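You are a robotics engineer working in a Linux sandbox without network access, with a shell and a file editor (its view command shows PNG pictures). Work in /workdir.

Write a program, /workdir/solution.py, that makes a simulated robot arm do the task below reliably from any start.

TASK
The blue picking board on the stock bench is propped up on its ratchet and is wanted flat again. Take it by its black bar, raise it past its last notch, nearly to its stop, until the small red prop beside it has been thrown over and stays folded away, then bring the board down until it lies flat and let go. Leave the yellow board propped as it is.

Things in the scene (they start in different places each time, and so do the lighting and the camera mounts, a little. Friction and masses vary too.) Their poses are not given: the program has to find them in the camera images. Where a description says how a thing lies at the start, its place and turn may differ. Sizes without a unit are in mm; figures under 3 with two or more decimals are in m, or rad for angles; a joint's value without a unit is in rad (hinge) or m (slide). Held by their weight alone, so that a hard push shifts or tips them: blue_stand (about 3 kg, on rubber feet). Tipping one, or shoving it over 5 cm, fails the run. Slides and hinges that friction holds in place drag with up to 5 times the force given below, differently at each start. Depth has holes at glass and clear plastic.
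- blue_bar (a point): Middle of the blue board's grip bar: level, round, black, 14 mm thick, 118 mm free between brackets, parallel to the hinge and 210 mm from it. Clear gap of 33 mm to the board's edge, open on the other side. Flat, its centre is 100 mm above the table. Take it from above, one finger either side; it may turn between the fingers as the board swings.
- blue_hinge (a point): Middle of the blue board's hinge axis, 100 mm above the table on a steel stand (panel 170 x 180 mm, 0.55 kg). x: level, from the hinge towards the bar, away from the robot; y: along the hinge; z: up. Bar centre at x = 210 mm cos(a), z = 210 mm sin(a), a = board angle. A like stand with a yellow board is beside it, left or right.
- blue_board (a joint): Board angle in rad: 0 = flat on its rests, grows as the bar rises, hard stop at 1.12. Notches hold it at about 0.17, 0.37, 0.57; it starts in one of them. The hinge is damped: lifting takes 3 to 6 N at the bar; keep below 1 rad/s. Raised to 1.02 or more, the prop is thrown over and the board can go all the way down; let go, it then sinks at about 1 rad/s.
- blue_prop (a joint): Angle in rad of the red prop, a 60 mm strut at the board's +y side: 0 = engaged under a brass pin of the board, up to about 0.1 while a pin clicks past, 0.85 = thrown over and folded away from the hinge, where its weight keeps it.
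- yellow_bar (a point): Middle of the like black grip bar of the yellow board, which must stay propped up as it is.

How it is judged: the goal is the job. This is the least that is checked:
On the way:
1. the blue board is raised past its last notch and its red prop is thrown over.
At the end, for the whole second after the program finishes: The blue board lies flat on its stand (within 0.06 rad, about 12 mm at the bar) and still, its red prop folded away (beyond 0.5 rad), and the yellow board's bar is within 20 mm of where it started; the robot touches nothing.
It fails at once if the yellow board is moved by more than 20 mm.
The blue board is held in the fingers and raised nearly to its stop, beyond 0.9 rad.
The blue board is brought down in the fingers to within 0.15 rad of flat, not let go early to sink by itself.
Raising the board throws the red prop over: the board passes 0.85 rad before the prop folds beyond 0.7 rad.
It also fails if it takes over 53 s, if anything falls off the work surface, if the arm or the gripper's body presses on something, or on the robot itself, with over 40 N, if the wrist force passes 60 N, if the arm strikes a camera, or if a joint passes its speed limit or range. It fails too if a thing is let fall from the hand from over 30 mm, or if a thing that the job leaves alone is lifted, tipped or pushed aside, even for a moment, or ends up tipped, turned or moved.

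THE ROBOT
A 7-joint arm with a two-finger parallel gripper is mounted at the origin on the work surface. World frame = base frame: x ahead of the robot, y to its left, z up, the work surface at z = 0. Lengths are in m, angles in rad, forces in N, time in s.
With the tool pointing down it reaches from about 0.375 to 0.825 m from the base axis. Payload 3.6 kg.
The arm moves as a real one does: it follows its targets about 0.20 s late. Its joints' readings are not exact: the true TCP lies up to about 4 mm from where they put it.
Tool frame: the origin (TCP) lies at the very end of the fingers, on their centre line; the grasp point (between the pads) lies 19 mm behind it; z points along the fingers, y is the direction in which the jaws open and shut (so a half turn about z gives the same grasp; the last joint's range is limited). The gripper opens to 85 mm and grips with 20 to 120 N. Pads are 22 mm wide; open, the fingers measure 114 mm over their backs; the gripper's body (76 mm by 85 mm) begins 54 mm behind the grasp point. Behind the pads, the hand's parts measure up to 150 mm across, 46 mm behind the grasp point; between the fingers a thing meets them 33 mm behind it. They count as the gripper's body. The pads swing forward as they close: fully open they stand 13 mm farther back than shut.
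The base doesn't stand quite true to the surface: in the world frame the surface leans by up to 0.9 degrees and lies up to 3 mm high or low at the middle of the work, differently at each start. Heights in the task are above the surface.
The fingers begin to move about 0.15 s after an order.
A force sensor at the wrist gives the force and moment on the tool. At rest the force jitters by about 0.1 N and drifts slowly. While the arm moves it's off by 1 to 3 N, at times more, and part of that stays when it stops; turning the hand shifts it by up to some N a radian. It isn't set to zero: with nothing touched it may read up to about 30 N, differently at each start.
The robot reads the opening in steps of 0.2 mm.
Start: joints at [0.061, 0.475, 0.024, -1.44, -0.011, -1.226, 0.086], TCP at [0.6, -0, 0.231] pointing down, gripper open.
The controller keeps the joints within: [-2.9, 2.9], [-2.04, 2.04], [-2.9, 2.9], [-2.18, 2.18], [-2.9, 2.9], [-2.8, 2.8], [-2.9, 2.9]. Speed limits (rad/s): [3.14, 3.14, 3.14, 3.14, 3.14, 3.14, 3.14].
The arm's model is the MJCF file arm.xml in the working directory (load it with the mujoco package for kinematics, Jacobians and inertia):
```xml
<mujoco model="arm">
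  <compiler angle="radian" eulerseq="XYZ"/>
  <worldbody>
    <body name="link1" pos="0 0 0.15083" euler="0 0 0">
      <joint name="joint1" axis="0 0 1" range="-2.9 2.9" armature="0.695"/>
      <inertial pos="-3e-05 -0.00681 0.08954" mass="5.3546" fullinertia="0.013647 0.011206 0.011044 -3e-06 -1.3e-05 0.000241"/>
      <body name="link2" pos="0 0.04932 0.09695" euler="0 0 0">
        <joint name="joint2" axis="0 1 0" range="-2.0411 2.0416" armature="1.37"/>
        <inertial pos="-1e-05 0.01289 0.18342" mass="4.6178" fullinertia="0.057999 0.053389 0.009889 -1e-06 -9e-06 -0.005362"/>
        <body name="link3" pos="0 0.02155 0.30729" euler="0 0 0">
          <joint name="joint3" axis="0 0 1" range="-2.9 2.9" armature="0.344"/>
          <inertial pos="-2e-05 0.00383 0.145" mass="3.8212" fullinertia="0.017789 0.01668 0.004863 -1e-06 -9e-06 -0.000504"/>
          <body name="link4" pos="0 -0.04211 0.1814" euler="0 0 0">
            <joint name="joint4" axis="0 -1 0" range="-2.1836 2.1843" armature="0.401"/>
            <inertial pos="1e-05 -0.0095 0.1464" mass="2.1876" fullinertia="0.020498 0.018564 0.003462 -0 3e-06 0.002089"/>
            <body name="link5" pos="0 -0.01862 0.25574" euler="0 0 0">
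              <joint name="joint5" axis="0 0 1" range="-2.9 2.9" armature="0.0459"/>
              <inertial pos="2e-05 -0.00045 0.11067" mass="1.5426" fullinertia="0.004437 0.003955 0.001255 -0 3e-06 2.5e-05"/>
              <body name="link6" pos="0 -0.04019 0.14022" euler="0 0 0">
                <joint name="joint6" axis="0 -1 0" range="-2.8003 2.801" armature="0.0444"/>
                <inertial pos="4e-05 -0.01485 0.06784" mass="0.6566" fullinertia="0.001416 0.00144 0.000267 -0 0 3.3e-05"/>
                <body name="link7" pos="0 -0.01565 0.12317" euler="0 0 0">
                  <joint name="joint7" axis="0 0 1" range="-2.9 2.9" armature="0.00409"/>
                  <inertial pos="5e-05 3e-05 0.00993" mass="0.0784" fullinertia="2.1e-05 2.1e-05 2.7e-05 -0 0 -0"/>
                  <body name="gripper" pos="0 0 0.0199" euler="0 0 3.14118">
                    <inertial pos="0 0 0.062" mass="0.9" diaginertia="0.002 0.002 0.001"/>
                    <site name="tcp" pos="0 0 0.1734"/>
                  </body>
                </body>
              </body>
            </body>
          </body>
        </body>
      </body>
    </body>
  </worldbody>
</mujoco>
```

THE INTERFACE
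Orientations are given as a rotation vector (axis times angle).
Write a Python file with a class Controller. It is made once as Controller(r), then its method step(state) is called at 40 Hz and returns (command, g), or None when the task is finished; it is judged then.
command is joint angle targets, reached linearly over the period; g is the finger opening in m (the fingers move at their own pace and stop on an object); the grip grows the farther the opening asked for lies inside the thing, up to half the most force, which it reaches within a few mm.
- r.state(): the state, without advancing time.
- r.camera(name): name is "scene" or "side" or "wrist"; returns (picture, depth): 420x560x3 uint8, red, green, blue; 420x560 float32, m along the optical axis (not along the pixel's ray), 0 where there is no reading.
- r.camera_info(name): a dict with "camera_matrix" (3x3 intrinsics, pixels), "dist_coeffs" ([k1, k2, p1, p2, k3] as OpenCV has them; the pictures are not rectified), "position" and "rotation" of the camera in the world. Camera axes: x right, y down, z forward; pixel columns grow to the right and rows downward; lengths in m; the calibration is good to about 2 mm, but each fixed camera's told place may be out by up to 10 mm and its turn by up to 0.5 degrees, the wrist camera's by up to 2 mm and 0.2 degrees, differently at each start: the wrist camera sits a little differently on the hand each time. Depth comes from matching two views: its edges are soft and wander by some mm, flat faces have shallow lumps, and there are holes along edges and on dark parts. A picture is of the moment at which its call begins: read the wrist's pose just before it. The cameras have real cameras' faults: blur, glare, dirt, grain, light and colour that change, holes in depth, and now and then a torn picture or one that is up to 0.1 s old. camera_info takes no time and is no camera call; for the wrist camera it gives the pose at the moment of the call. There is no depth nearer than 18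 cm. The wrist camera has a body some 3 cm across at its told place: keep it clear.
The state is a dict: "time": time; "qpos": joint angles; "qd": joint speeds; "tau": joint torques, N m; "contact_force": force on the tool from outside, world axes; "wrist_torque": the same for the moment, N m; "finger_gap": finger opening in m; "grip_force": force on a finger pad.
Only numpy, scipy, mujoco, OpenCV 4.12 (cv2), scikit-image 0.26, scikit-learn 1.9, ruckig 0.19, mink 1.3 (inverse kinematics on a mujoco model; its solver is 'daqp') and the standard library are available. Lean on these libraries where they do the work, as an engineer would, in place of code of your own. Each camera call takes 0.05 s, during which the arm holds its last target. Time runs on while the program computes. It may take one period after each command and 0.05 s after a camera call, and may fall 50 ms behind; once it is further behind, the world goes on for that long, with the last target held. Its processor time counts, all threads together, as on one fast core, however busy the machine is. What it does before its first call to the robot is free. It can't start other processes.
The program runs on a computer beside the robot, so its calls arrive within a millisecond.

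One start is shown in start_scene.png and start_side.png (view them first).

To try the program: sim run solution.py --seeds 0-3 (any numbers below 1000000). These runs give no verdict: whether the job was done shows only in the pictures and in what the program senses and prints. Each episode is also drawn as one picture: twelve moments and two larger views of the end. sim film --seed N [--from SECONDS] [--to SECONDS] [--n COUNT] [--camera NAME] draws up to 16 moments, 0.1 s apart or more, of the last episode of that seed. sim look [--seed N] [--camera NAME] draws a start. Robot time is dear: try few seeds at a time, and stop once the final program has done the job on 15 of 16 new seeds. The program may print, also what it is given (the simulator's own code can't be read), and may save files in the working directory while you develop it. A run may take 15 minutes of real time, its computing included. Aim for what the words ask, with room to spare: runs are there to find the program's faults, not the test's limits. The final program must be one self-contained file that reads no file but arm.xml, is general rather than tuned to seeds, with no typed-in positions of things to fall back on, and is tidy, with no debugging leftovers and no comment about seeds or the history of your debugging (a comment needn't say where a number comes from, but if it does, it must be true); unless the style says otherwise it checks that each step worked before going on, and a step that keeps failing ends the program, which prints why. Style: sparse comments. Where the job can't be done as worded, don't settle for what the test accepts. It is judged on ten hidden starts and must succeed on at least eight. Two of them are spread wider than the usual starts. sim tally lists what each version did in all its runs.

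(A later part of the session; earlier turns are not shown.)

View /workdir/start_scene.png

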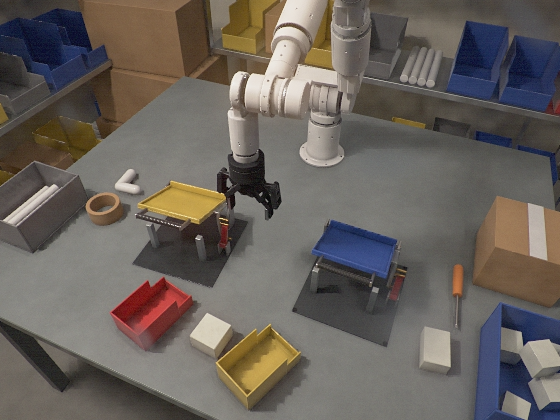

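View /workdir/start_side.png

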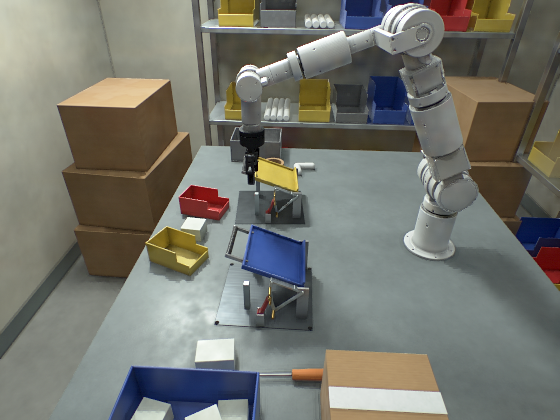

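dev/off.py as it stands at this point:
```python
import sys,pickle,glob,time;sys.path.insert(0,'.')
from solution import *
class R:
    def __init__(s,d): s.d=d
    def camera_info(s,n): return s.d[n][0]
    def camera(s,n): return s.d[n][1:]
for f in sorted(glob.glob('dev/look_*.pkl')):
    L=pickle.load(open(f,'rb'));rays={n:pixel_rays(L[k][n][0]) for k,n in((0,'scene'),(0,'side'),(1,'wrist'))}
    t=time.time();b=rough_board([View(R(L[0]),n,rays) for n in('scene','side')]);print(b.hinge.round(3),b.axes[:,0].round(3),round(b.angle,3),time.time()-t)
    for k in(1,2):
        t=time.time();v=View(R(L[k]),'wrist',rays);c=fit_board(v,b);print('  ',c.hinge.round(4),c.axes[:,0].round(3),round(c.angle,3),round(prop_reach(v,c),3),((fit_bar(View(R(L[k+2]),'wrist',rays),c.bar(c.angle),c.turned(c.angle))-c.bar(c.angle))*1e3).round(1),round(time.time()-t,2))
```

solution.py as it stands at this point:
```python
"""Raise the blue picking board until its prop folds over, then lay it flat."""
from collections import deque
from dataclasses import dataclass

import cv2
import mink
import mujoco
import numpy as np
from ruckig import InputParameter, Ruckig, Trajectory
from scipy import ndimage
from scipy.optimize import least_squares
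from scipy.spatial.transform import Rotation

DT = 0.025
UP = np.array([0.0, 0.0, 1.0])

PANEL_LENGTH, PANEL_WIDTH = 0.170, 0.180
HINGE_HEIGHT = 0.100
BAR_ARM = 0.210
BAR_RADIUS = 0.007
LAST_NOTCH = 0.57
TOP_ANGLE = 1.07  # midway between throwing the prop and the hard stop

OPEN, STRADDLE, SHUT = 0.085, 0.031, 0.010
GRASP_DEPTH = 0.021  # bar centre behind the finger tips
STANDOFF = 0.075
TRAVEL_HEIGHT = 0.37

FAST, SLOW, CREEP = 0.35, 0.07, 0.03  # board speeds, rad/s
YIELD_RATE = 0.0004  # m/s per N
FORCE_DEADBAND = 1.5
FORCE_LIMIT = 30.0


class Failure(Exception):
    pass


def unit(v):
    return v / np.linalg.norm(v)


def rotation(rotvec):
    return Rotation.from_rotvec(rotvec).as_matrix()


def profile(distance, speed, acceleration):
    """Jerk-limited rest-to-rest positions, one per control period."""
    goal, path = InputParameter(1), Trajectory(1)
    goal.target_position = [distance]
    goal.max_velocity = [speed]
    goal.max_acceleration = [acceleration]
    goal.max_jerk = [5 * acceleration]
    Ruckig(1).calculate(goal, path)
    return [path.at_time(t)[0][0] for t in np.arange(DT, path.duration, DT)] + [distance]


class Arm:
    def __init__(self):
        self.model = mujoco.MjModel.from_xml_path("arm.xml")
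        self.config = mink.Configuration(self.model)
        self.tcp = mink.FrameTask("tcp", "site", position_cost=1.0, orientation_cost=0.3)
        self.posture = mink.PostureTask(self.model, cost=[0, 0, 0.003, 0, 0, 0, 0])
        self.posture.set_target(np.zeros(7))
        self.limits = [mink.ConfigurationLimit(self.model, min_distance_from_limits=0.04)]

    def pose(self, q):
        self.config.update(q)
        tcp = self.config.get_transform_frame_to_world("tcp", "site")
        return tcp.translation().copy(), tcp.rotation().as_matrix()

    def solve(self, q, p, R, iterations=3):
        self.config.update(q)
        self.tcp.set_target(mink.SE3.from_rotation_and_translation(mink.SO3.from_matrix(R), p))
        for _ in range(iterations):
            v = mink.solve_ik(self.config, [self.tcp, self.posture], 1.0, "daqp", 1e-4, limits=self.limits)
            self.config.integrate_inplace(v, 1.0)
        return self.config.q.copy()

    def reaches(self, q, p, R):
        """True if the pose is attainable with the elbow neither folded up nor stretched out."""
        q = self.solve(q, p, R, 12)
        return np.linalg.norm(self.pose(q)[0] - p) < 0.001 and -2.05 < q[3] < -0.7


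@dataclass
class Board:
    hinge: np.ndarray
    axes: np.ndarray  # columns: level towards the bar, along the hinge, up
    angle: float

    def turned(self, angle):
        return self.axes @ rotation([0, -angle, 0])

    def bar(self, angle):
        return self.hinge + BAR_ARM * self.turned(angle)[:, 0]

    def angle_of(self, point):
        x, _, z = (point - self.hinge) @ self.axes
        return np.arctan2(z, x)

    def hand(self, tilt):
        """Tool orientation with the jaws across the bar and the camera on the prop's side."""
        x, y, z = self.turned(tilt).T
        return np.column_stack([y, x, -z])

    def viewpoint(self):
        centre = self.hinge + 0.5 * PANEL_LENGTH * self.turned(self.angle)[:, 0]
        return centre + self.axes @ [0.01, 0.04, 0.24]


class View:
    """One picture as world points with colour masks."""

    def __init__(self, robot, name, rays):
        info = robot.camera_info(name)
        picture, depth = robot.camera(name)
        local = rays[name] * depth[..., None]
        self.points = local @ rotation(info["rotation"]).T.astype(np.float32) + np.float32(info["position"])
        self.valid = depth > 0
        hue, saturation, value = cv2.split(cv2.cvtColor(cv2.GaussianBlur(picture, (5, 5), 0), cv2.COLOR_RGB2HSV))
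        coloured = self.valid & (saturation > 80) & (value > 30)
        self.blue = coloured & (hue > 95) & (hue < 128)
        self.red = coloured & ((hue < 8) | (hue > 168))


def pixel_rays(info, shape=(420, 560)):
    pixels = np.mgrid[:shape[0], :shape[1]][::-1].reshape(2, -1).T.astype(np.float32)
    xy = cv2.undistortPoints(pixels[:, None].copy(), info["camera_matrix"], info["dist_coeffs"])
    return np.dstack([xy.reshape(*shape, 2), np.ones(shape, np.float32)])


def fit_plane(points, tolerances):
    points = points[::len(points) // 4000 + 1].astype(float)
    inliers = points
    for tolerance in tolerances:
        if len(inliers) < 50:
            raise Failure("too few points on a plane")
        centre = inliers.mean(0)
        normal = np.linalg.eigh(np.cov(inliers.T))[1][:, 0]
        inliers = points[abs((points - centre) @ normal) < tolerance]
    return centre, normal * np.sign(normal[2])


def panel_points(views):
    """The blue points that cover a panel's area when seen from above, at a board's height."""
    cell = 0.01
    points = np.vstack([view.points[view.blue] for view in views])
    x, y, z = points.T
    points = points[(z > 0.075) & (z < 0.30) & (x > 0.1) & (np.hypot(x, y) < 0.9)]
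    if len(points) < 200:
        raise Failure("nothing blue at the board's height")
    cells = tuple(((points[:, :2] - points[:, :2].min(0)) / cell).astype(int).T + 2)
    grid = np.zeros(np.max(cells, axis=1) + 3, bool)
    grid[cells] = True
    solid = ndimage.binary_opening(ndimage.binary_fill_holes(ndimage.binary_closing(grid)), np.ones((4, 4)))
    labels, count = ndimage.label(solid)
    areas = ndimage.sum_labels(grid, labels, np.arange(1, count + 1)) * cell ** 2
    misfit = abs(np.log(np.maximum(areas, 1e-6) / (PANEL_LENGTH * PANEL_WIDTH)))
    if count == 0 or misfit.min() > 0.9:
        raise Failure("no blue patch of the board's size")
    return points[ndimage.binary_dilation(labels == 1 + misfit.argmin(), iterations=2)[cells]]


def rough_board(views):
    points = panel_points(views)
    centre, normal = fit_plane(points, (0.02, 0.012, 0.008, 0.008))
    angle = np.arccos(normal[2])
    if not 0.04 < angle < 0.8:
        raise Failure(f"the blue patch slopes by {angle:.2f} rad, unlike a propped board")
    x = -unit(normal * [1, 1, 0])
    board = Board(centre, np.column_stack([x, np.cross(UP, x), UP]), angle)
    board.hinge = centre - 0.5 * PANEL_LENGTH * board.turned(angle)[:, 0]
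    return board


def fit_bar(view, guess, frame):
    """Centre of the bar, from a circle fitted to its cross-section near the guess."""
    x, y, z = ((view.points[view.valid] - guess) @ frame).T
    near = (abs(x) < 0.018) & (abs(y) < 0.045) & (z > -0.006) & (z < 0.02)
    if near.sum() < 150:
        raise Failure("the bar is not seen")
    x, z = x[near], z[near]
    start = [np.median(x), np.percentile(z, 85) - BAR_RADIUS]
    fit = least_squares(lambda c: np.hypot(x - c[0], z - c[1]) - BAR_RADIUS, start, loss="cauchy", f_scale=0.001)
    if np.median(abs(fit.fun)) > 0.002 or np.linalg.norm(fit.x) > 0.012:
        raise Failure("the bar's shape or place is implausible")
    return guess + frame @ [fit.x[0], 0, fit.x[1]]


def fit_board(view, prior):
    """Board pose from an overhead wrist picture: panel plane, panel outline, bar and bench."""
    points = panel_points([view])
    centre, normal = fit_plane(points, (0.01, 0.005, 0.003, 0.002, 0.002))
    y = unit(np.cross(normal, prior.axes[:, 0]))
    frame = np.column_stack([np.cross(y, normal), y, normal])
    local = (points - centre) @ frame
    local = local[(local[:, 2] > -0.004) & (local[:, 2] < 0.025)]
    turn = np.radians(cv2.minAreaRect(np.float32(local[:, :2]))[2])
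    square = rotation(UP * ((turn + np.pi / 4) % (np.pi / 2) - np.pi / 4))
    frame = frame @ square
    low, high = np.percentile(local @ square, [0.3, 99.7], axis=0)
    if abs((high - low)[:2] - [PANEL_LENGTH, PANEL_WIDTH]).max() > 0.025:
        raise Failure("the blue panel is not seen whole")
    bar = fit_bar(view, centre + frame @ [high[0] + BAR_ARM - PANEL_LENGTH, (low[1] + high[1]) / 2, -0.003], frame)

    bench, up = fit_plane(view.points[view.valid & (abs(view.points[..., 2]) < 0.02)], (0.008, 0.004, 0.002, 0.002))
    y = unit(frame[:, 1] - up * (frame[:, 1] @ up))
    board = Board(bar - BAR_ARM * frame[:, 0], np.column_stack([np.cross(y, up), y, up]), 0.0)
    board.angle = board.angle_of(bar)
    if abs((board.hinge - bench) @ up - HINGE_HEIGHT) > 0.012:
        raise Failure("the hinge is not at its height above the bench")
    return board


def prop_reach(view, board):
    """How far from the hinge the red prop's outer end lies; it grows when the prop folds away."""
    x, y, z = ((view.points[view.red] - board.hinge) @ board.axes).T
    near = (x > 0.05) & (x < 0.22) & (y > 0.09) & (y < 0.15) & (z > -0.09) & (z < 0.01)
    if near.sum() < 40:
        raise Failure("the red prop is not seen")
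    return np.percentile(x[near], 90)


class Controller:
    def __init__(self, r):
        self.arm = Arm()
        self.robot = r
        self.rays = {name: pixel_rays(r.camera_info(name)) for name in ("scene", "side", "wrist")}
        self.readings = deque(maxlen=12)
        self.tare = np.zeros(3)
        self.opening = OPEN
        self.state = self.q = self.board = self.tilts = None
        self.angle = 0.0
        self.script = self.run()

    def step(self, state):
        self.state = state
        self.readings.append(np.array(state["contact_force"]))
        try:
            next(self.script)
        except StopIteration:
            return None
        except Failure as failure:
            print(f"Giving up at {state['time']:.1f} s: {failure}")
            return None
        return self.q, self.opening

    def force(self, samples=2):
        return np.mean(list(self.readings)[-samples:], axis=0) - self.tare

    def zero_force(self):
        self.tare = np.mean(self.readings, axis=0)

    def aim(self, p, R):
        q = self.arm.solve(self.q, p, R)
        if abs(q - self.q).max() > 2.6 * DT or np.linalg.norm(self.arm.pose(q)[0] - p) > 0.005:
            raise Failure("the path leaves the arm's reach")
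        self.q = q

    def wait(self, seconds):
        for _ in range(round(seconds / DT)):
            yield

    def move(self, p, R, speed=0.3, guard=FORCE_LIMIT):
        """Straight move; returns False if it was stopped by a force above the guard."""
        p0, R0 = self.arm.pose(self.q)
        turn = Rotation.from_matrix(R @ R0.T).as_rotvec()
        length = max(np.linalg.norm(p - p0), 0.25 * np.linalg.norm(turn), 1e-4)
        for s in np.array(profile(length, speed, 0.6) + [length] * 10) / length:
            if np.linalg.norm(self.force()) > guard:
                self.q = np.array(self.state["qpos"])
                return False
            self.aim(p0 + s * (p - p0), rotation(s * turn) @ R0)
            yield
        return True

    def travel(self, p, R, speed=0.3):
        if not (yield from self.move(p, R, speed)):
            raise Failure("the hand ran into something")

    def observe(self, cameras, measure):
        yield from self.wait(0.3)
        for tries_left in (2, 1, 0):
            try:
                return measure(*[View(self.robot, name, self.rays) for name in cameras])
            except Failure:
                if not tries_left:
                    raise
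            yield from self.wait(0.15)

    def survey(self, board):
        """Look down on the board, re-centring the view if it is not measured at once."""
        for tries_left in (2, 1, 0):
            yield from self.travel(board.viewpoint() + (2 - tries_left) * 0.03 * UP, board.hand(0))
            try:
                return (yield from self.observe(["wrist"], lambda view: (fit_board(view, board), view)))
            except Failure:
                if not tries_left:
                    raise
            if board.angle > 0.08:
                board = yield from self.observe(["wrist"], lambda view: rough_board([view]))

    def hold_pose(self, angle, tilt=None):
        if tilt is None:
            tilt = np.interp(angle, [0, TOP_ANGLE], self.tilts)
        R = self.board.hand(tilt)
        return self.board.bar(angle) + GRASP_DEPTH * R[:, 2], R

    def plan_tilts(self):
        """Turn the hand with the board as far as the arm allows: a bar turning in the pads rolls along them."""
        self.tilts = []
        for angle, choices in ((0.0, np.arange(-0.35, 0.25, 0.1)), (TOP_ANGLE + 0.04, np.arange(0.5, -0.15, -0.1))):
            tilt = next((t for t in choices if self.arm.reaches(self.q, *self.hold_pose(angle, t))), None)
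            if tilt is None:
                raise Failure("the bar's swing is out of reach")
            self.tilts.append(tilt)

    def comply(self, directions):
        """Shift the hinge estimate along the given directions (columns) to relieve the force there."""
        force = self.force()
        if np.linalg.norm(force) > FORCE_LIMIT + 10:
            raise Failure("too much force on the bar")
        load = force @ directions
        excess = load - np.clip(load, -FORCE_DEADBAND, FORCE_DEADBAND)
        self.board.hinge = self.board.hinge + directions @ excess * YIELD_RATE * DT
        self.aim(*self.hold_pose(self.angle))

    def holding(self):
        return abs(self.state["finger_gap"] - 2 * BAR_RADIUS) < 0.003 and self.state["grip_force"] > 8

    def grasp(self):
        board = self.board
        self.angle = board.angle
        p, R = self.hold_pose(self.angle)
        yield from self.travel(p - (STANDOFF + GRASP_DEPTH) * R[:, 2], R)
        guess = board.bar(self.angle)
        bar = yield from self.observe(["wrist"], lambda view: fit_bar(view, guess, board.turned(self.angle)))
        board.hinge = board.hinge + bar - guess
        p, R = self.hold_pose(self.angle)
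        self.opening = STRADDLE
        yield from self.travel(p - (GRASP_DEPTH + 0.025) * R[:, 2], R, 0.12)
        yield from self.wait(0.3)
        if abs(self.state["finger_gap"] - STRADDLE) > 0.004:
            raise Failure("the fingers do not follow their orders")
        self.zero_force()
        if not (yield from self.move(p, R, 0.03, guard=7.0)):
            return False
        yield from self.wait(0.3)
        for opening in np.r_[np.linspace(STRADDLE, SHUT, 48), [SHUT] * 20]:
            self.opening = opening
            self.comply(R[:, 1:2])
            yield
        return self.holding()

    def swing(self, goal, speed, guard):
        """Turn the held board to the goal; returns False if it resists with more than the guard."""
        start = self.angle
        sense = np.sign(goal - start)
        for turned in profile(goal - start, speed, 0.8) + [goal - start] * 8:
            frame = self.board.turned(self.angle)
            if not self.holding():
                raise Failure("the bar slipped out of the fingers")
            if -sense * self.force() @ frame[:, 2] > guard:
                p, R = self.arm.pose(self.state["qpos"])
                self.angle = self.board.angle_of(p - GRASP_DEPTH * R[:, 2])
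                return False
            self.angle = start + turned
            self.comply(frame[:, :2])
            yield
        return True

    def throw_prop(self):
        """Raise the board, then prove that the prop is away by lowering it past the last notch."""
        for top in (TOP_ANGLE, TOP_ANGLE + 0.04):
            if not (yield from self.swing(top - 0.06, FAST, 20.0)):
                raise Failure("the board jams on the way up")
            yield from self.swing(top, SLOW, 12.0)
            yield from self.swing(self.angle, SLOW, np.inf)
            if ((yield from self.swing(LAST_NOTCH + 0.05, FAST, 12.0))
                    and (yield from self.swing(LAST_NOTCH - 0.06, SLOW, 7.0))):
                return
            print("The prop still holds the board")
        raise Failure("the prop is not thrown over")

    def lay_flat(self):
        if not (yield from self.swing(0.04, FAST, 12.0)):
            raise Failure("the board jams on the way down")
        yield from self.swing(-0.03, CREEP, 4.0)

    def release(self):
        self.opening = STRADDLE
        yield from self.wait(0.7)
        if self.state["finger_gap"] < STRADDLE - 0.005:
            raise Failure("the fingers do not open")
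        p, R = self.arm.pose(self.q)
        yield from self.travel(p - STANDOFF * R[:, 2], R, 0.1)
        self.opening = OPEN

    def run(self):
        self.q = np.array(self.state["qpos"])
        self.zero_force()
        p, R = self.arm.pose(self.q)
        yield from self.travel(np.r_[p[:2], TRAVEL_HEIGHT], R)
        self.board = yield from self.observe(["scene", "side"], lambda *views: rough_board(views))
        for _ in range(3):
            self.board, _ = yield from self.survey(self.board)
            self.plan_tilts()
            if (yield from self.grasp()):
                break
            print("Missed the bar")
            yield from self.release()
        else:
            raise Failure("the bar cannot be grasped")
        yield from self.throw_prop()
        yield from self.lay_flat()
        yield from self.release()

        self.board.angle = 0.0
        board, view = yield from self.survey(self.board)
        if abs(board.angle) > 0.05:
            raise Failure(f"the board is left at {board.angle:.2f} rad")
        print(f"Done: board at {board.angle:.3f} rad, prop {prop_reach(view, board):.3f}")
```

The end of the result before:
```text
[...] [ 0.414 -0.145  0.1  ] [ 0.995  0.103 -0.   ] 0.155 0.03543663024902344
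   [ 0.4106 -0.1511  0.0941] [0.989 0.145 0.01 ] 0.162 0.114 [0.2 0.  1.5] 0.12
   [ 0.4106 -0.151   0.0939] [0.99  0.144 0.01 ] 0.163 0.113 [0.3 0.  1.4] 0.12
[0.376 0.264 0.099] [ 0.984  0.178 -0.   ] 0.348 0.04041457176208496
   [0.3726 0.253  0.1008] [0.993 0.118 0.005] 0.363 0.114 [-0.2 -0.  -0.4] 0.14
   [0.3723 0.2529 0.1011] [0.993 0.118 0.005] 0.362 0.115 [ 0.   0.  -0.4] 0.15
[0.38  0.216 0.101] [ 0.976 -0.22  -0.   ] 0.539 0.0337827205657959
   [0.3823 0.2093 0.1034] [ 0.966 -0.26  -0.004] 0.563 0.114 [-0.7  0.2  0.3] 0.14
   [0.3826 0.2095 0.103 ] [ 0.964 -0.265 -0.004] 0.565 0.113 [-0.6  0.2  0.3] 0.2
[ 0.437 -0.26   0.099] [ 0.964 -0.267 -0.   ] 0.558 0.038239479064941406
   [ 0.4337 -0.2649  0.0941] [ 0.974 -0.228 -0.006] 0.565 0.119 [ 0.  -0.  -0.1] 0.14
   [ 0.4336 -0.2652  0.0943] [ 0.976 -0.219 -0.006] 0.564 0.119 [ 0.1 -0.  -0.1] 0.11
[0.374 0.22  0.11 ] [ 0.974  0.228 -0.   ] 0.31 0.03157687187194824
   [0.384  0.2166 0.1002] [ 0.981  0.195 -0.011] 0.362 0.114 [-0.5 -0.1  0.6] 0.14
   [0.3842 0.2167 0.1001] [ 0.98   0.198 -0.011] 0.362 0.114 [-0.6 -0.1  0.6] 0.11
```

```bash
cd /workdir; python3 - <<'E'
s=open('solution.py').read()
s=s.replace('''    frame = frame @ square
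    low, high = np.percentile(local @ square, [0.3, 99.7], axis=0)
    if abs((high - low)[:2] - [PANEL_LENGTH, PANEL_WIDTH]).max() > 0.025:
        raise Failure("the blue panel is not seen whole")
    bar = fit_bar(view, centre + frame @ [high[0] + BAR_ARM - PANEL_LENGTH, (low[1] + high[1]) / 2, -0.003], frame)
''','''    frame, local = frame @ square, local @ square
    low, high = np.percentile(local, [0.3, 99.7], axis=0)
    middle = (low[1] + high[1]) / 2
    rim = local[(local[:, 0] > high[0] - 0.014) & (abs(local[:, 1] - middle) < 0.075) & (local[:, 2] > 0.005)]
    if abs((high - low)[:2] - [PANEL_LENGTH, PANEL_WIDTH]).max() > 0.025 or len(rim) < 100:
        raise Failure("the blue panel is not seen whole")
    guess = centre + frame @ [high[0] + BAR_ARM - PANEL_LENGTH, middle, -0.003]
    frame = frame @ rotation(-UP * np.polyfit(rim[:, 1], rim[:, 0], 1)[0])
    bar = fit_bar(view, guess, frame)
''').replace("panel plane, panel outline, bar and bench","panel, its front rim, bar and bench")
open('solution.py','w').write(s)
E
python3 dev/off.py; sim run dev/t.py --seeds 0-1 | cut -c1-300
```

```text
[ 0.472 -0.188  0.1  ] [ 0.988  0.156 -0.   ] 0.133 0.04106616973876953
   [ 0.4664 -0.185   0.1022] [ 0.998  0.063 -0.016] 0.162 0.114 [ 0.3  0.  -0.5] 0.16
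   [ 0.4666 -0.185   0.1024] [ 0.998  0.061 -0.016] 0.161 0.114 [ 0.   0.  -0.5] 0.13
[ 0.414 -0.145  0.1  ] [ 0.995  0.103 -0.   ] 0.155 0.02962327003479004
   [ 0.4106 -0.1509  0.0941] [0.99  0.144 0.01 ] 0.162 0.114 [0.2 0.  1.5] 0.13
   [ 0.4107 -0.1516  0.094 ] [0.989 0.147 0.01 ] 0.163 0.114 [0.3 0.  1.4] 0.11
[0.376 0.264 0.099] [ 0.984  0.178 -0.   ] 0.348 0.029185056686401367
   [0.3726 0.2526 0.1008] [0.993 0.119 0.005] 0.363 0.115 [-0.2 -0.  -0.4] 0.12
   [0.3725 0.2518 0.1011] [0.992 0.123 0.005] 0.362 0.115 [ 0.   0.  -0.4] 0.11
[0.38  0.216 0.101] [ 0.976 -0.22  -0.   ] 0.539 0.02909111976623535
   [0.3821 0.2083 0.1034] [ 0.967 -0.256 -0.004] 0.563 0.114 [-0.6  0.2  0.3] 0.11
   [0.3822 0.2081 0.103 ] [ 0.966 -0.259 -0.004] 0.565 0.114 [-0.5  0.1  0.3] 0.11
[ 0.437 -0.26   0.099] [ 0.964 -0.267 -0.   ] 0.558 0.03172564506530762
   [ 0.4359 -0.2547  0.0939] [ 0.964 -0.268 -0.007] 0.565 0.114 [ 0.2 -0.   0.1] 0.12
   [ 0.4362 -0.253   0.094 ] [ 0.964 -0.267 -0.007] 0.565 0.114 [ 0.3 -0.1  0. ] 0.11
[0.374 0.22  0.11 ] [ 0.974  0.228 -0.   ] 0.31 0.026038408279418945
   [0.3838 0.2176 0.1002] [ 0.982  0.191 -0.011] 0.362 0.113 [-0.5 -0.1  0.6] 0.08
   [0.3837 0.2186 0.1   ] [ 0.982  0.19  -0.011] 0.362 0.113 [-0.6 -0.1  0.6] 0.08
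seed 0: ran (28.72 s)
  peaks (forces smoothed over 0.04 s; joint_speed as a share of its limit): {'wrist_N': 10.16, 'joint_speed': 0.24}
  printed:
    t 4.2 survey hinge [0.3821 0.2071 0.1036] yaw -0.255 a 0.562 prop 0.114 prior off [-4.3 12.4 -3.5] -0.24 shots 3
      tilts [-0.35  0.5 ]
      t 13.6 swing 1.01 True at 1.010 Frad 0..6 Fy -1..4 Ftan -5.8..4.0 grip 58
      t 14.9 swing 1.07 True at 1.070 Frad 0..1 Fy 2..3 Ftan -5.7..-4.1 grip 58
      t 15.1 swing 1.07 True at 1.070 Frad 0..0 Fy 2..3 Ftan -5.7..-5.5 grip 58
      t 17.2 swing 0.62 True at 0.620 Frad -1..3 Fy -1..3 Ftan -5.4..-0.9 grip 58
      t 19.3 swing 0.51 True at 0.510 Frad -3..-0 Fy -6..-0 Ftan -2.5..-0.5 grip 58
      t 21.5 swing 0.04 True at 0.040 Frad -1..6 Fy -6..3 Ftan -1.3..3.2 grip 59
      t 23.2 swing -0.03 False at -0.003 Frad -3..4 Fy 0..5 Ftan 2.4..3.5 grip 59
    t 27.4 survey hinge [0.3822 0.2092 0.1031] yaw -0.261 a -0.002 prop 0.136 prior off [ 0.5 -2.5  1.3] -0.26 shots 5
    Done: board at -0.002 rad, prop 0.136
seed 1: ran (29.95 s)
  peaks (forces smoothed over 0.04 s; joint_speed as a share of its limit): {'wrist_N': 13.61, 'joint_speed': 0.43}
  printed:
    t 4.6 survey hinge [ 0.4663 -0.1862  0.1024] yaw 0.066 a 0.162 prop 0.115 prior off [ 8.5 -3.2 -1.9] 0.17 shots 3
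      tilts [-0.35  0.5 ]
      t 15.2 swing 1.01 True at 1.010 Frad -9..7 Fy -3..5 Ftan -9.2..3.8 grip 58
      t 16.6 swing 1.07 True at 1.070 Frad -7..-2 Fy 3..5 Ftan -5.0..-4.0 grip 58
      t 16.8 swing 1.07 True at 1.070 Frad -1..0 Fy 3..3 Ftan -4.6..-4.1 grip 59
      t 18.9 swing 0.62 True at 0.620 Frad 0..8 Fy -2..4 Ftan -4.5..0.5 grip 59
      t 21.0 swing 0.51 True at 0.510 Frad -2..5 Fy -6..-2 Ftan -1.5..0.2 grip 59
      t 23.2 swing 0.04 True at 0.040 Frad -5..-1 Fy -6..-3 Ftan -0.5..3.6 grip 59
      t 24.5 swing -0.03 False at 0.010 Frad -3..1 Fy -5..0 Ftan 1.1..3.6 grip 59
    t 28.6 survey hinge [ 0.466  -0.1854  0.1022] yaw 0.070 a -0.002 prop 0.137 prior off [ 3.6 -3.1 -1.3] 0.07 shots 5
    Done: board at -0.002 rad, prop 0.137
seed 0 drawn, picture: /workdir/pics/film_14_0.png
seed 1 drawn, picture: /workdir/pics/film_14_1.png
2 run
```

View /workdir/pics/film_14_0.png

```bash
cd /workdir; cat > dev/l.py <<'E'
import pickle,sys,numpy as np
np.set_printoptions(linewidth=200,suppress=True,precision=3)
L,S=pickle.load(open(sys.argv[1],'rb'))
for r in L[(L[:,0]>float(sys.argv[2]))&(L[:,0]<float(sys.argv[3]))][::int(sys.argv[4])]: print('%.2f cmd %.3f act %.3f F %5.1f %5.1f %5.1f hinge %.1f %.1f %.1f gap %.1f %.0f err %.1f %.1f %.1f'%tuple(r))
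E
ls dev/run*; python3 dev/l.py dev/run_0.466* 8 26 7; sim film --seed 0 --from 9 --to 25 --n 12 --camera side
```

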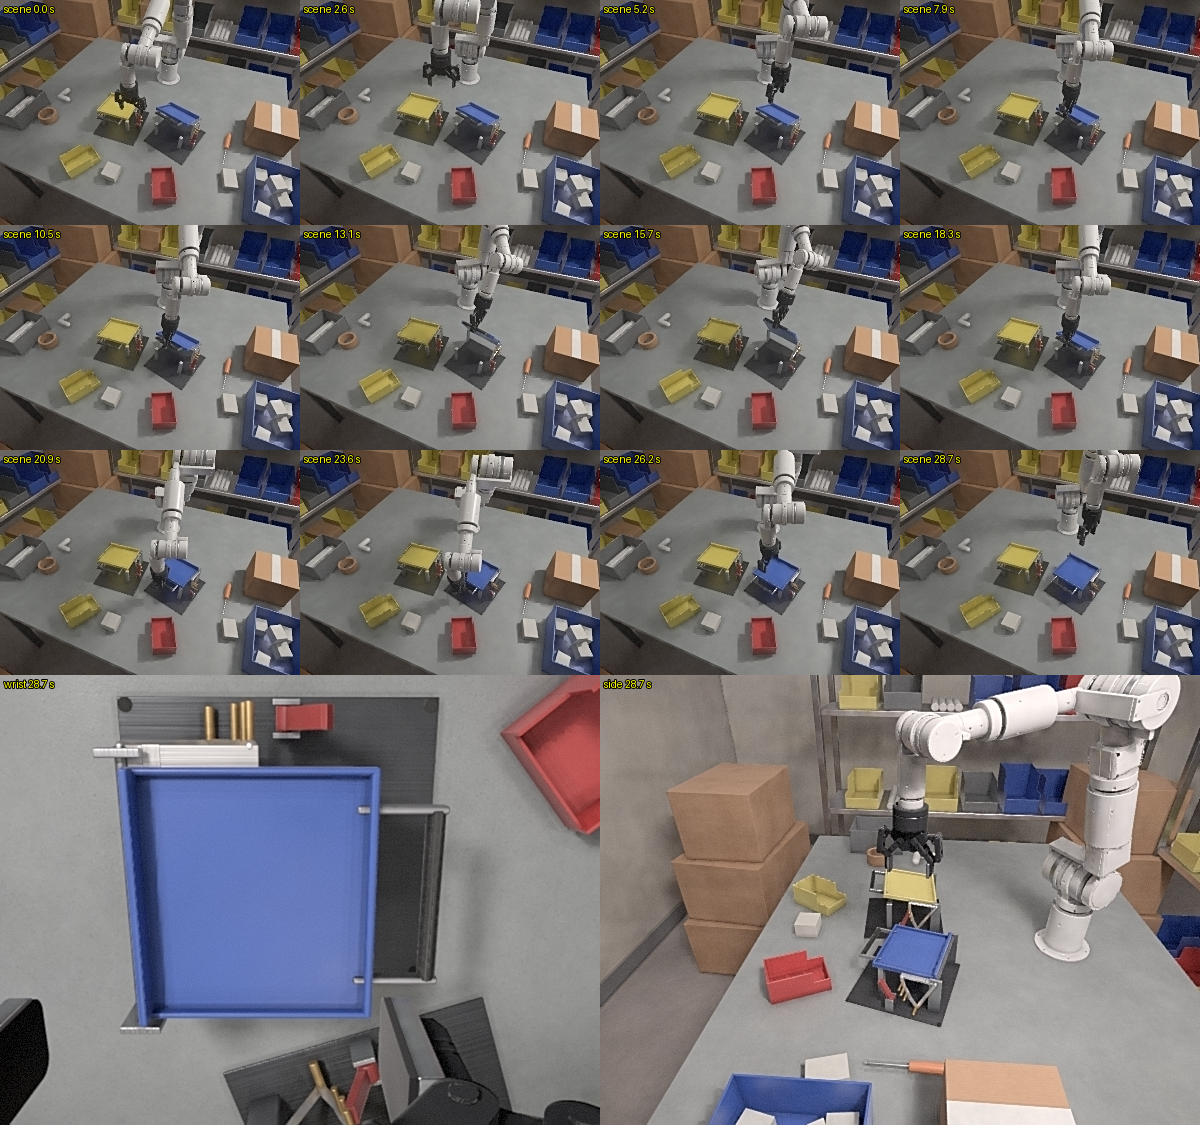

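```text
dev/run_0.382_0.207.pkl
dev/run_0.466_-0.186.pkl
8.03 cmd 0.162 act 0.348 F   0.0   0.1  -0.0 hinge 452.1 -216.9 109.6 gap 31.1 0 err 0.2 0.0 0.2
8.20 cmd 0.162 act 0.346 F   0.2   0.3  -0.1 hinge 452.1 -216.9 109.6 gap 31.1 0 err 2.2 -0.0 3.5
8.38 cmd 0.162 act 0.334 F  -0.2  -0.1   0.4 hinge 452.1 -216.9 109.6 gap 31.1 0 err 3.3 0.1 5.1
8.55 cmd 0.162 act 0.316 F  -0.4   0.3  -0.2 hinge 452.1 -216.9 109.6 gap 31.1 0 err 3.5 0.3 5.6
8.72 cmd 0.162 act 0.297 F  -0.2  -0.0  -0.5 hinge 452.1 -216.9 109.6 gap 31.1 0 err 3.5 0.3 5.8
8.90 cmd 0.162 act 0.277 F  -0.5  -0.2  -0.2 hinge 452.1 -216.9 109.6 gap 31.1 0 err 3.5 0.4 6.1
9.07 cmd 0.162 act 0.259 F   0.0  -0.2  -0.6 hinge 452.1 -216.9 109.6 gap 31.1 0 err 3.5 0.1 6.7
9.25 cmd 0.162 act 0.239 F   0.6   0.1   0.0 hinge 452.1 -216.9 109.6 gap 31.1 0 err 3.5 -0.0 7.2
9.43 cmd 0.162 act 0.220 F  -0.4   0.4  -0.5 hinge 452.1 -216.9 109.6 gap 31.1 0 err 3.6 -0.1 7.8
9.60 cmd 0.162 act 0.195 F   0.0   0.8   0.5 hinge 452.1 -216.9 109.6 gap 31.1 0 err 2.9 -0.0 6.6
9.78 cmd 0.162 act 0.172 F  -0.2   0.0   0.4 hinge 452.1 -216.9 109.6 gap 31.1 0 err 0.7 0.0 2.0
9.95 cmd 0.162 act 0.165 F  -0.6   0.1  -0.3 hinge 452.1 -216.9 109.6 gap 31.1 0 err 0.0 -0.2 0.5
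10.12 cmd 0.162 act 0.163 F  -0.2   0.0  -0.2 hinge 452.1 -216.9 109.6 gap 31.1 0 err -0.2 -0.6 0.3
10.30 cmd 0.162 act 0.163 F  -0.1  -0.3  -0.3 hinge 452.1 -216.9 109.6 gap 31.1 0 err -0.1 -0.4 0.1
10.47 cmd 0.162 act 0.162 F  -0.1  -0.0  -0.1 hinge 452.1 -216.9 109.6 gap 30.6 0 err -0.1 -0.1 0.1
10.65 cmd 0.162 act 0.162 F  -0.1  -0.0  -0.2 hinge 452.1 -216.9 109.6 gap 27.5 0 err -0.0 -0.0 0.0
10.82 cmd 0.162 act 0.162 F  -0.2   0.0  -0.2 hinge 452.1 -216.9 109.6 gap 24.5 0 err -0.0 0.0 -0.0
11.00 cmd 0.162 act 0.162 F  -0.0  -0.2  -0.1 hinge 452.1 -216.9 109.6 gap 21.3 0 err -0.0 0.0 -0.0
11.18 cmd 0.162 act 0.161 F   2.6  -0.8  -0.7 hinge 452.1 -216.9 109.6 gap 18.2 1 err 0.6 0.1 -0.2
11.35 cmd 0.162 act 0.161 F   9.1  -2.7  -1.6 hinge 452.4 -216.9 109.5 gap 15.1 5 err 1.6 0.1 -0.3
11.53 cmd 0.162 act 0.162 F  13.0  -4.0  -1.0 hinge 453.1 -216.9 109.4 gap 12.7 38 err 1.6 0.1 -0.1
11.70 cmd 0.162 act 0.161 F   9.3  -3.0   1.2 hinge 453.7 -216.9 109.2 gap 12.1 59 err 1.1 0.1 -0.3
11.88 cmd 0.162 act 0.161 F   7.7  -2.3   2.1 hinge 454.1 -216.9 109.1 gap 12.1 59 err 0.8 0.1 -0.4
12.05 cmd 0.163 act 0.160 F   6.7  -2.0   2.5 hinge 454.5 -216.9 109.1 gap 12.1 59 err 0.4 0.1 -0.6
12.22 cmd 0.176 act 0.160 F   5.9  -1.7   2.4 hinge 454.8 -216.9 109.2 gap 12.1 59 err -0.1 0.1 -3.2
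12.40 cmd 0.212 act 0.159 F   4.2  -2.5   3.0 hinge 455.0 -216.9 109.2 gap 12.1 58 err -0.5 0.2 -10.9
12.57 cmd 0.269 act 0.184 F   5.7  -2.0  -3.3 hinge 455.3 -217.0 109.3 gap 12.1 58 err -0.8 0.3 -17.5
12.75 cmd 0.331 act 0.235 F   3.2  -2.8  -3.5 hinge 455.4 -217.0 109.3 gap 12.1 58 err -1.1 0.3 -19.6
12.93 cmd 0.392 act 0.299 F   4.5  -1.0  -5.1 hinge 455.6 -217.0 109.4 gap 12.1 58 err -1.4 0.4 -18.9
13.10 cmd 0.453 act 0.367 F  -0.3   0.6  -5.4 hinge 455.6 -217.0 109.4 gap 12.1 58 err -1.6 0.5 -17.5
13.28 cmd 0.514 act 0.429 F   0.4   0.7  -6.5 hinge 455.6 -217.0 109.4 gap 12.1 58 err -1.7 0.5 -17.3
13.45 cmd 0.576 act 0.491 F  -1.8  -1.0  -6.6 hinge 455.6 -217.0 109.4 gap 12.1 58 err -1.8 0.6 -17.2
13.62 cmd 0.637 act 0.553 F  -2.2  -0.8  -7.0 hinge 455.5 -217.0 109.3 gap 12.1 58 err -1.8 0.7 -17.1
13.80 cmd 0.698 act 0.614 F  -2.3  -1.2  -7.7 hinge 455.4 -217.0 109.3 gap 12.1 58 err -1.8 0.9 -17.0
13.97 cmd 0.759 act 0.676 F  -3.3   0.2  -7.5 hinge 455.3 -217.0 109.2 gap 12.1 58 err -1.8 1.0 -16.8
14.15 cmd 0.821 act 0.740 F  -3.1  -0.1  -6.5 hinge 455.2 -217.0 109.1 gap 12.1 58 err -1.7 1.1 -16.2
14.32 cmd 0.882 act 0.805 F  -4.5   0.1  -6.0 hinge 455.2 -217.0 109.0 gap 12.1 58 err -1.7 1.3 -15.4
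14.50 cmd 0.942 act 0.866 F  -8.5   2.0  -6.8 hinge 454.9 -217.0 108.7 gap 12.1 58 err -1.4 1.4 -15.2
14.68 cmd 0.987 act 0.925 F  -8.9   0.5  -7.1 hinge 454.6 -217.0 108.3 gap 12.1 58 err -0.9 1.6 -12.4
14.85 cmd 1.007 act 0.974 F  -8.0   2.4  -4.5 hinge 454.3 -217.0 107.8 gap 12.1 58 err -0.1 1.6 -6.8
15.03 cmd 1.010 act 0.999 F  -7.7   3.9  -4.5 hinge 454.1 -216.8 107.4 gap 12.1 58 err 0.5 1.5 -2.2
15.20 cmd 1.010 act 1.006 F  -7.0   4.9  -4.2 hinge 453.9 -216.6 107.1 gap 12.1 58 err 1.0 1.3 -0.7
15.38 cmd 1.012 act 1.008 F  -5.8   4.5  -4.4 hinge 453.7 -216.4 106.8 gap 12.1 58 err 1.3 1.0 -0.9
15.55 cmd 1.023 act 1.010 F  -4.8   4.8  -4.2 hinge 453.6 -216.1 106.6 gap 12.1 59 err 1.5 0.8 -2.8
15.72 cmd 1.036 act 1.019 F  -4.8   4.4  -4.6 hinge 453.4 -215.9 106.4 gap 12.1 59 err 1.7 0.6 -3.5
15.90 cmd 1.048 act 1.030 F  -4.3   4.4  -4.5 hinge 453.3 -215.7 106.2 gap 12.1 59 err 1.8 0.4 -3.6
16.07 cmd 1.060 act 1.043 F  -4.0   3.9  -4.3 hinge 453.2 -215.5 106.0 gap 12.1 59 err 2.0 0.3 -3.6
16.25 cmd 1.069 act 1.055 F  -3.2   4.5  -4.4 hinge 453.2 -215.3 105.9 gap 12.1 59 err 2.1 0.1 -3.0
16.43 cmd 1.070 act 1.065 F  -1.9   3.6  -4.6 hinge 453.1 -215.1 105.9 gap 12.1 59 err 2.3 -0.0 -1.2
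16.60 cmd 1.070 act 1.067 F  -0.8   3.2  -4.6 hinge 453.1 -215.0 105.9 gap 12.1 59 err 2.3 -0.1 -0.6
16.77 cmd 1.070 act 1.068 F   0.4   2.7  -4.2 hinge 453.1 -214.9 105.9 gap 12.1 59 err 2.3 -0.2 -0.5
16.95 cmd 1.066 act 1.068 F   0.3   2.6  -4.1 hinge 453.1 -214.8 105.9 gap 12.1 59 err 2.4 -0.3 0.2
17.12 cmd 1.044 act 1.068 F   0.6   3.1  -4.3 hinge 453.1 -214.7 105.9 gap 12.1 59 err 2.7 -0.4 4.8
17.30 cmd 0.997 act 1.056 F   1.1   1.9  -2.6 hinge 453.1 -214.6 105.9 gap 12.1 59 err 3.4 -0.6 11.9
17.48 cmd 0.937 act 1.009 F   4.0   2.6  -2.0 hinge 453.2 -214.6 105.9 gap 12.1 59 err 3.9 -0.7 14.4
17.65 cmd 0.875 act 0.950 F   5.6   1.2  -1.0 hinge 453.3 -214.5 106.1 gap 12.1 59 err 3.7 -0.9 15.0
17.82 cmd 0.814 act 0.890 F   6.4   1.7  -1.5 hinge 453.5 -214.5 106.3 gap 12.1 59 err 3.5 -1.1 15.3
18.00 cmd 0.753 act 0.830 F   6.6   2.4  -0.7 hinge 453.8 -214.4 106.6 gap 12.1 59 err 3.2 -1.4 15.5
18.18 cmd 0.693 act 0.770 F   6.7   2.7  -0.7 hinge 454.1 -214.3 106.9 gap 12.1 59 err 2.9 -1.6 15.5
18.35 cmd 0.646 act 0.710 F   6.7   2.4  -0.7 hinge 454.4 -214.3 107.1 gap 12.1 59 err 2.1 -1.8 12.9
18.52 cmd 0.623 act 0.661 F   5.8   1.8   0.5 hinge 454.6 -214.3 107.3 gap 12.1 59 err 1.2 -1.9 7.5
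18.70 cmd 0.620 act 0.632 F   5.7  -0.5  -0.8 hinge 454.9 -214.3 107.4 gap 12.1 59 err 0.4 -1.9 2.4
18.88 cmd 0.620 act 0.623 F   5.1  -1.8  -0.9 hinge 455.1 -214.3 107.6 gap 12.1 59 err -0.0 -1.9 0.6
19.05 cmd 0.618 act 0.622 F   5.0  -1.8  -1.0 hinge 455.3 -214.3 107.7 gap 12.1 59 err -0.3 -1.9 0.8
19.23 cmd 0.607 act 0.620 F   4.9  -2.1  -0.8 hinge 455.5 -214.3 107.9 gap 12.1 59 err -0.3 -1.8 2.7
19.40 cmd 0.594 act 0.611 F   5.0  -2.1  -1.0 hinge 455.7 -214.4 108.0 gap 12.1 59 err -0.5 -1.8 3.3
19.57 cmd 0.582 act 0.599 F   4.3  -1.6  -0.9 hinge 455.9 -214.4 108.1 gap 12.1 59 err -0.7 -1.8 3.4
19.75 cmd 0.570 act 0.587 F   2.7  -3.7  -0.3 hinge 456.0 -214.5 108.2 gap 12.1 59 err -0.8 -1.7 3.4
19.93 cmd 0.558 act 0.574 F   1.5  -3.5  -0.8 hinge 456.0 -214.6 108.2 gap 12.1 59 err -0.9 -1.6 3.5
20.10 cmd 0.545 act 0.562 F  -0.2  -4.2  -0.4 hinge 456.0 -214.8 108.2 gap 12.1 59 err -0.9 -1.4 3.4
20.27 cmd 0.533 act 0.550 F  -0.3  -3.7  -0.5 hinge 456.0 -215.0 108.2 gap 12.1 59 err -0.8 -1.2 3.5
20.45 cmd 0.521 act 0.539 F  -0.2  -3.8  -1.5 hinge 456.0 -215.2 108.2 gap 12.1 59 err -0.8 -1.1 3.7
20.62 cmd 0.511 act 0.527 F  -0.7  -5.0  -0.2 hinge 456.0 -215.4 108.2 gap 12.1 59 err -0.8 -0.9 3.3
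20.80 cmd 0.510 act 0.516 F  -1.0  -4.7  -0.1 hinge 456.0 -215.6 108.2 gap 12.1 59 err -1.0 -0.7 1.3
20.98 cmd 0.510 act 0.512 F  -2.4  -5.1  -0.3 hinge 456.0 -215.8 108.2 gap 12.1 59 err -1.0 -0.4 0.4
21.15 cmd 0.505 act 0.511 F  -2.7  -4.8  -0.3 hinge 455.9 -216.1 108.2 gap 12.1 59 err -0.8 -0.2 1.3
21.32 cmd 0.478 act 0.506 F  -3.3  -4.1  -0.0 hinge 455.8 -216.3 108.1 gap 12.1 59 err -0.3 0.0 5.6
21.50 cmd 0.429 act 0.484 F  -4.2  -3.6   0.3 hinge 455.7 -216.5 108.1 gap 12.1 59 err 0.5 0.1 11.2
21.68 cmd 0.368 act 0.441 F  -3.3  -3.1   1.1 hinge 455.5 -216.6 108.0 gap 12.1 59 err 1.3 0.2 14.7
21.85 cmd 0.307 act 0.383 F  -2.9  -3.7   2.6 hinge 455.4 -216.8 108.0 gap 12.1 59 err 1.5 0.3 15.4
22.02 cmd 0.245 act 0.322 F  -3.8  -3.1   1.4 hinge 455.2 -216.9 107.9 gap 12.1 59 err 1.8 0.4 15.5
22.20 cmd 0.184 act 0.261 F  -2.9  -2.9   1.9 hinge 455.1 -217.0 107.9 gap 12.1 59 err 1.9 0.4 15.6
22.38 cmd 0.123 act 0.200 F  -3.1  -4.4   3.0 hinge 455.1 -217.2 107.9 gap 12.1 59 err 2.0 0.5 15.7
22.55 cmd 0.073 act 0.140 F  -2.5  -4.3   3.0 hinge 455.0 -217.4 107.9 gap 12.1 59 err 1.8 0.7 13.6
22.73 cmd 0.046 act 0.085 F  -2.1  -6.5   1.5 hinge 454.9 -217.6 107.9 gap 12.1 59 err 1.4 1.0 7.9
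22.90 cmd 0.040 act 0.051 F  -1.7  -5.1   1.5 hinge 454.9 -217.9 107.9 gap 12.1 59 err 0.9 1.2 2.3
23.07 cmd 0.040 act 0.039 F  -2.7  -4.6   1.1 hinge 454.9 -218.1 107.9 gap 12.1 59 err 0.7 1.5 -0.1
23.25 cmd 0.039 act 0.037 F  -3.0  -4.8   1.3 hinge 454.8 -218.3 107.9 gap 12.1 59 err 0.8 1.7 -0.5
23.43 cmd 0.034 act 0.036 F  -3.1  -4.6   1.3 hinge 454.7 -218.6 107.9 gap 12.1 59 err 1.0 1.9 0.3
23.60 cmd 0.029 act 0.032 F  -2.9  -4.6   1.5 hinge 454.6 -218.8 107.8 gap 12.1 59 err 1.1 2.1 0.6
23.77 cmd 0.024 act 0.027 F  -2.5  -4.8   1.4 hinge 454.5 -219.0 107.8 gap 12.1 59 err 1.2 2.4 0.6
23.95 cmd 0.019 act 0.022 F  -2.1  -4.1   1.3 hinge 454.4 -219.2 107.8 gap 12.1 59 err 1.3 2.6 0.6
24.12 cmd 0.013 act 0.017 F  -1.2  -2.4   1.3 hinge 454.4 -219.3 107.8 gap 12.1 59 err 1.3 2.6 0.8
24.30 cmd 0.008 act 0.013 F   0.5  -2.4   1.9 hinge 454.4 -219.4 107.8 gap 12.1 59 err 1.2 2.7 0.9
24.48 cmd 0.010 act 0.010 F   1.2   0.5   4.1 hinge 454.4 -219.4 107.8 gap 12.1 59 err 1.2 2.6 1.3
24.65 cmd 0.010 act 0.008 F  -1.1   0.8   4.0 hinge 454.4 -219.4 107.8 gap 14.5 0 err 1.3 2.6 0.9
24.82 cmd 0.010 act -0.000 F  -0.0   0.4  -0.5 hinge 454.4 -219.4 107.8 gap 30.9 0 err 1.4 2.1 -0.8
25.00 cmd 0.010 act 0.001 F   0.3  -0.1  -0.6 hinge 454.4 -219.4 107.8 gap 31.1 0 err 0.9 1.6 -0.5
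25.18 cmd 0.010 act 0.002 F   0.5   0.2  -0.1 hinge 454.4 -219.4 107.8 gap 31.1 0 err 0.4 0.8 -0.3
25.35 cmd 0.010 act 0.003 F   0.2   0.1  -0.2 hinge 454.4 -219.4 107.8 gap 31.1 0 err -1.4 -0.1 -3.9
25.52 cmd 0.010 act 0.021 F  -0.2  -0.1  -1.5 hinge 454.4 -219.4 107.8 gap 31.1 0 err -5.9 -0.8 -14.2
25.70 cmd 0.010 act 0.075 F   0.6  -1.0  -1.2 hinge 454.4 -219.4 107.8 gap 31.1 0 err -8.9 -1.7 -18.5
25.88 cmd 0.010 act 0.142 F   1.1   0.5  -0.3 hinge 454.4 -219.4 107.8 gap 31.1 0 err -10.4 -1.6 -18.9
picture: /workdir/pics/part_0_0.png
```

View /workdir/pics/part_0_0.png

```bash
cd /workdir; sim film --seed 1 --from 9.5 --to 26 --n 12 --camera wrist
```

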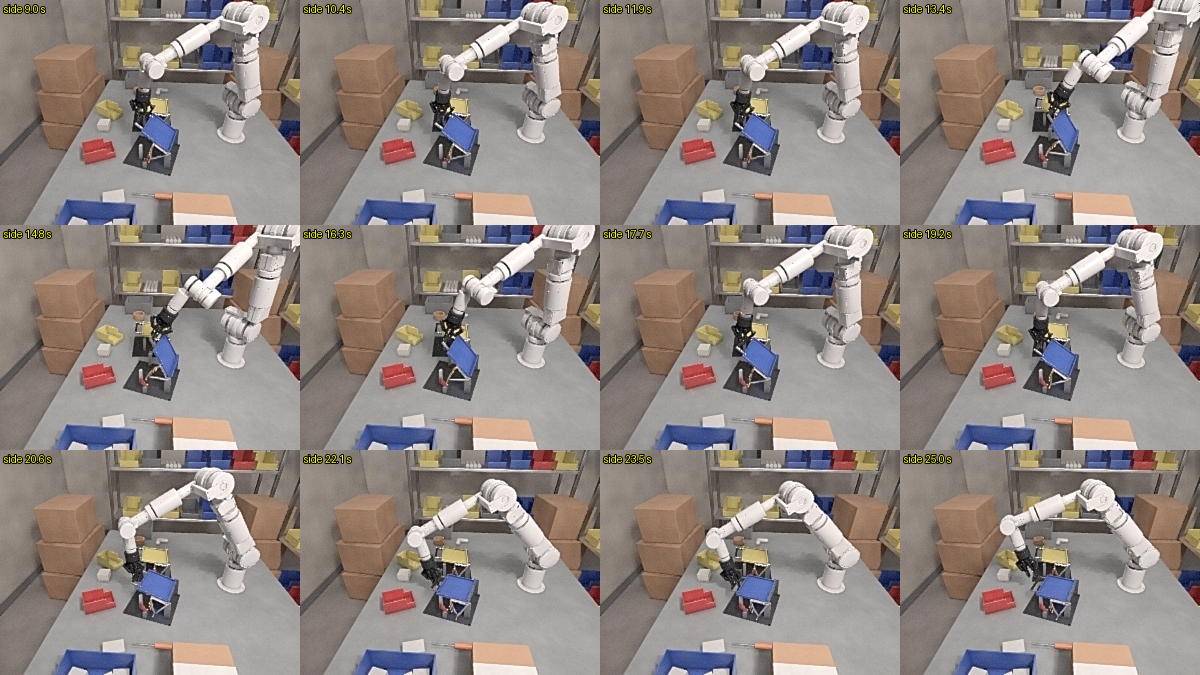

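```text
picture: /workdir/pics/part_1_1.png
```

View /workdir/pics/part_1_1.png

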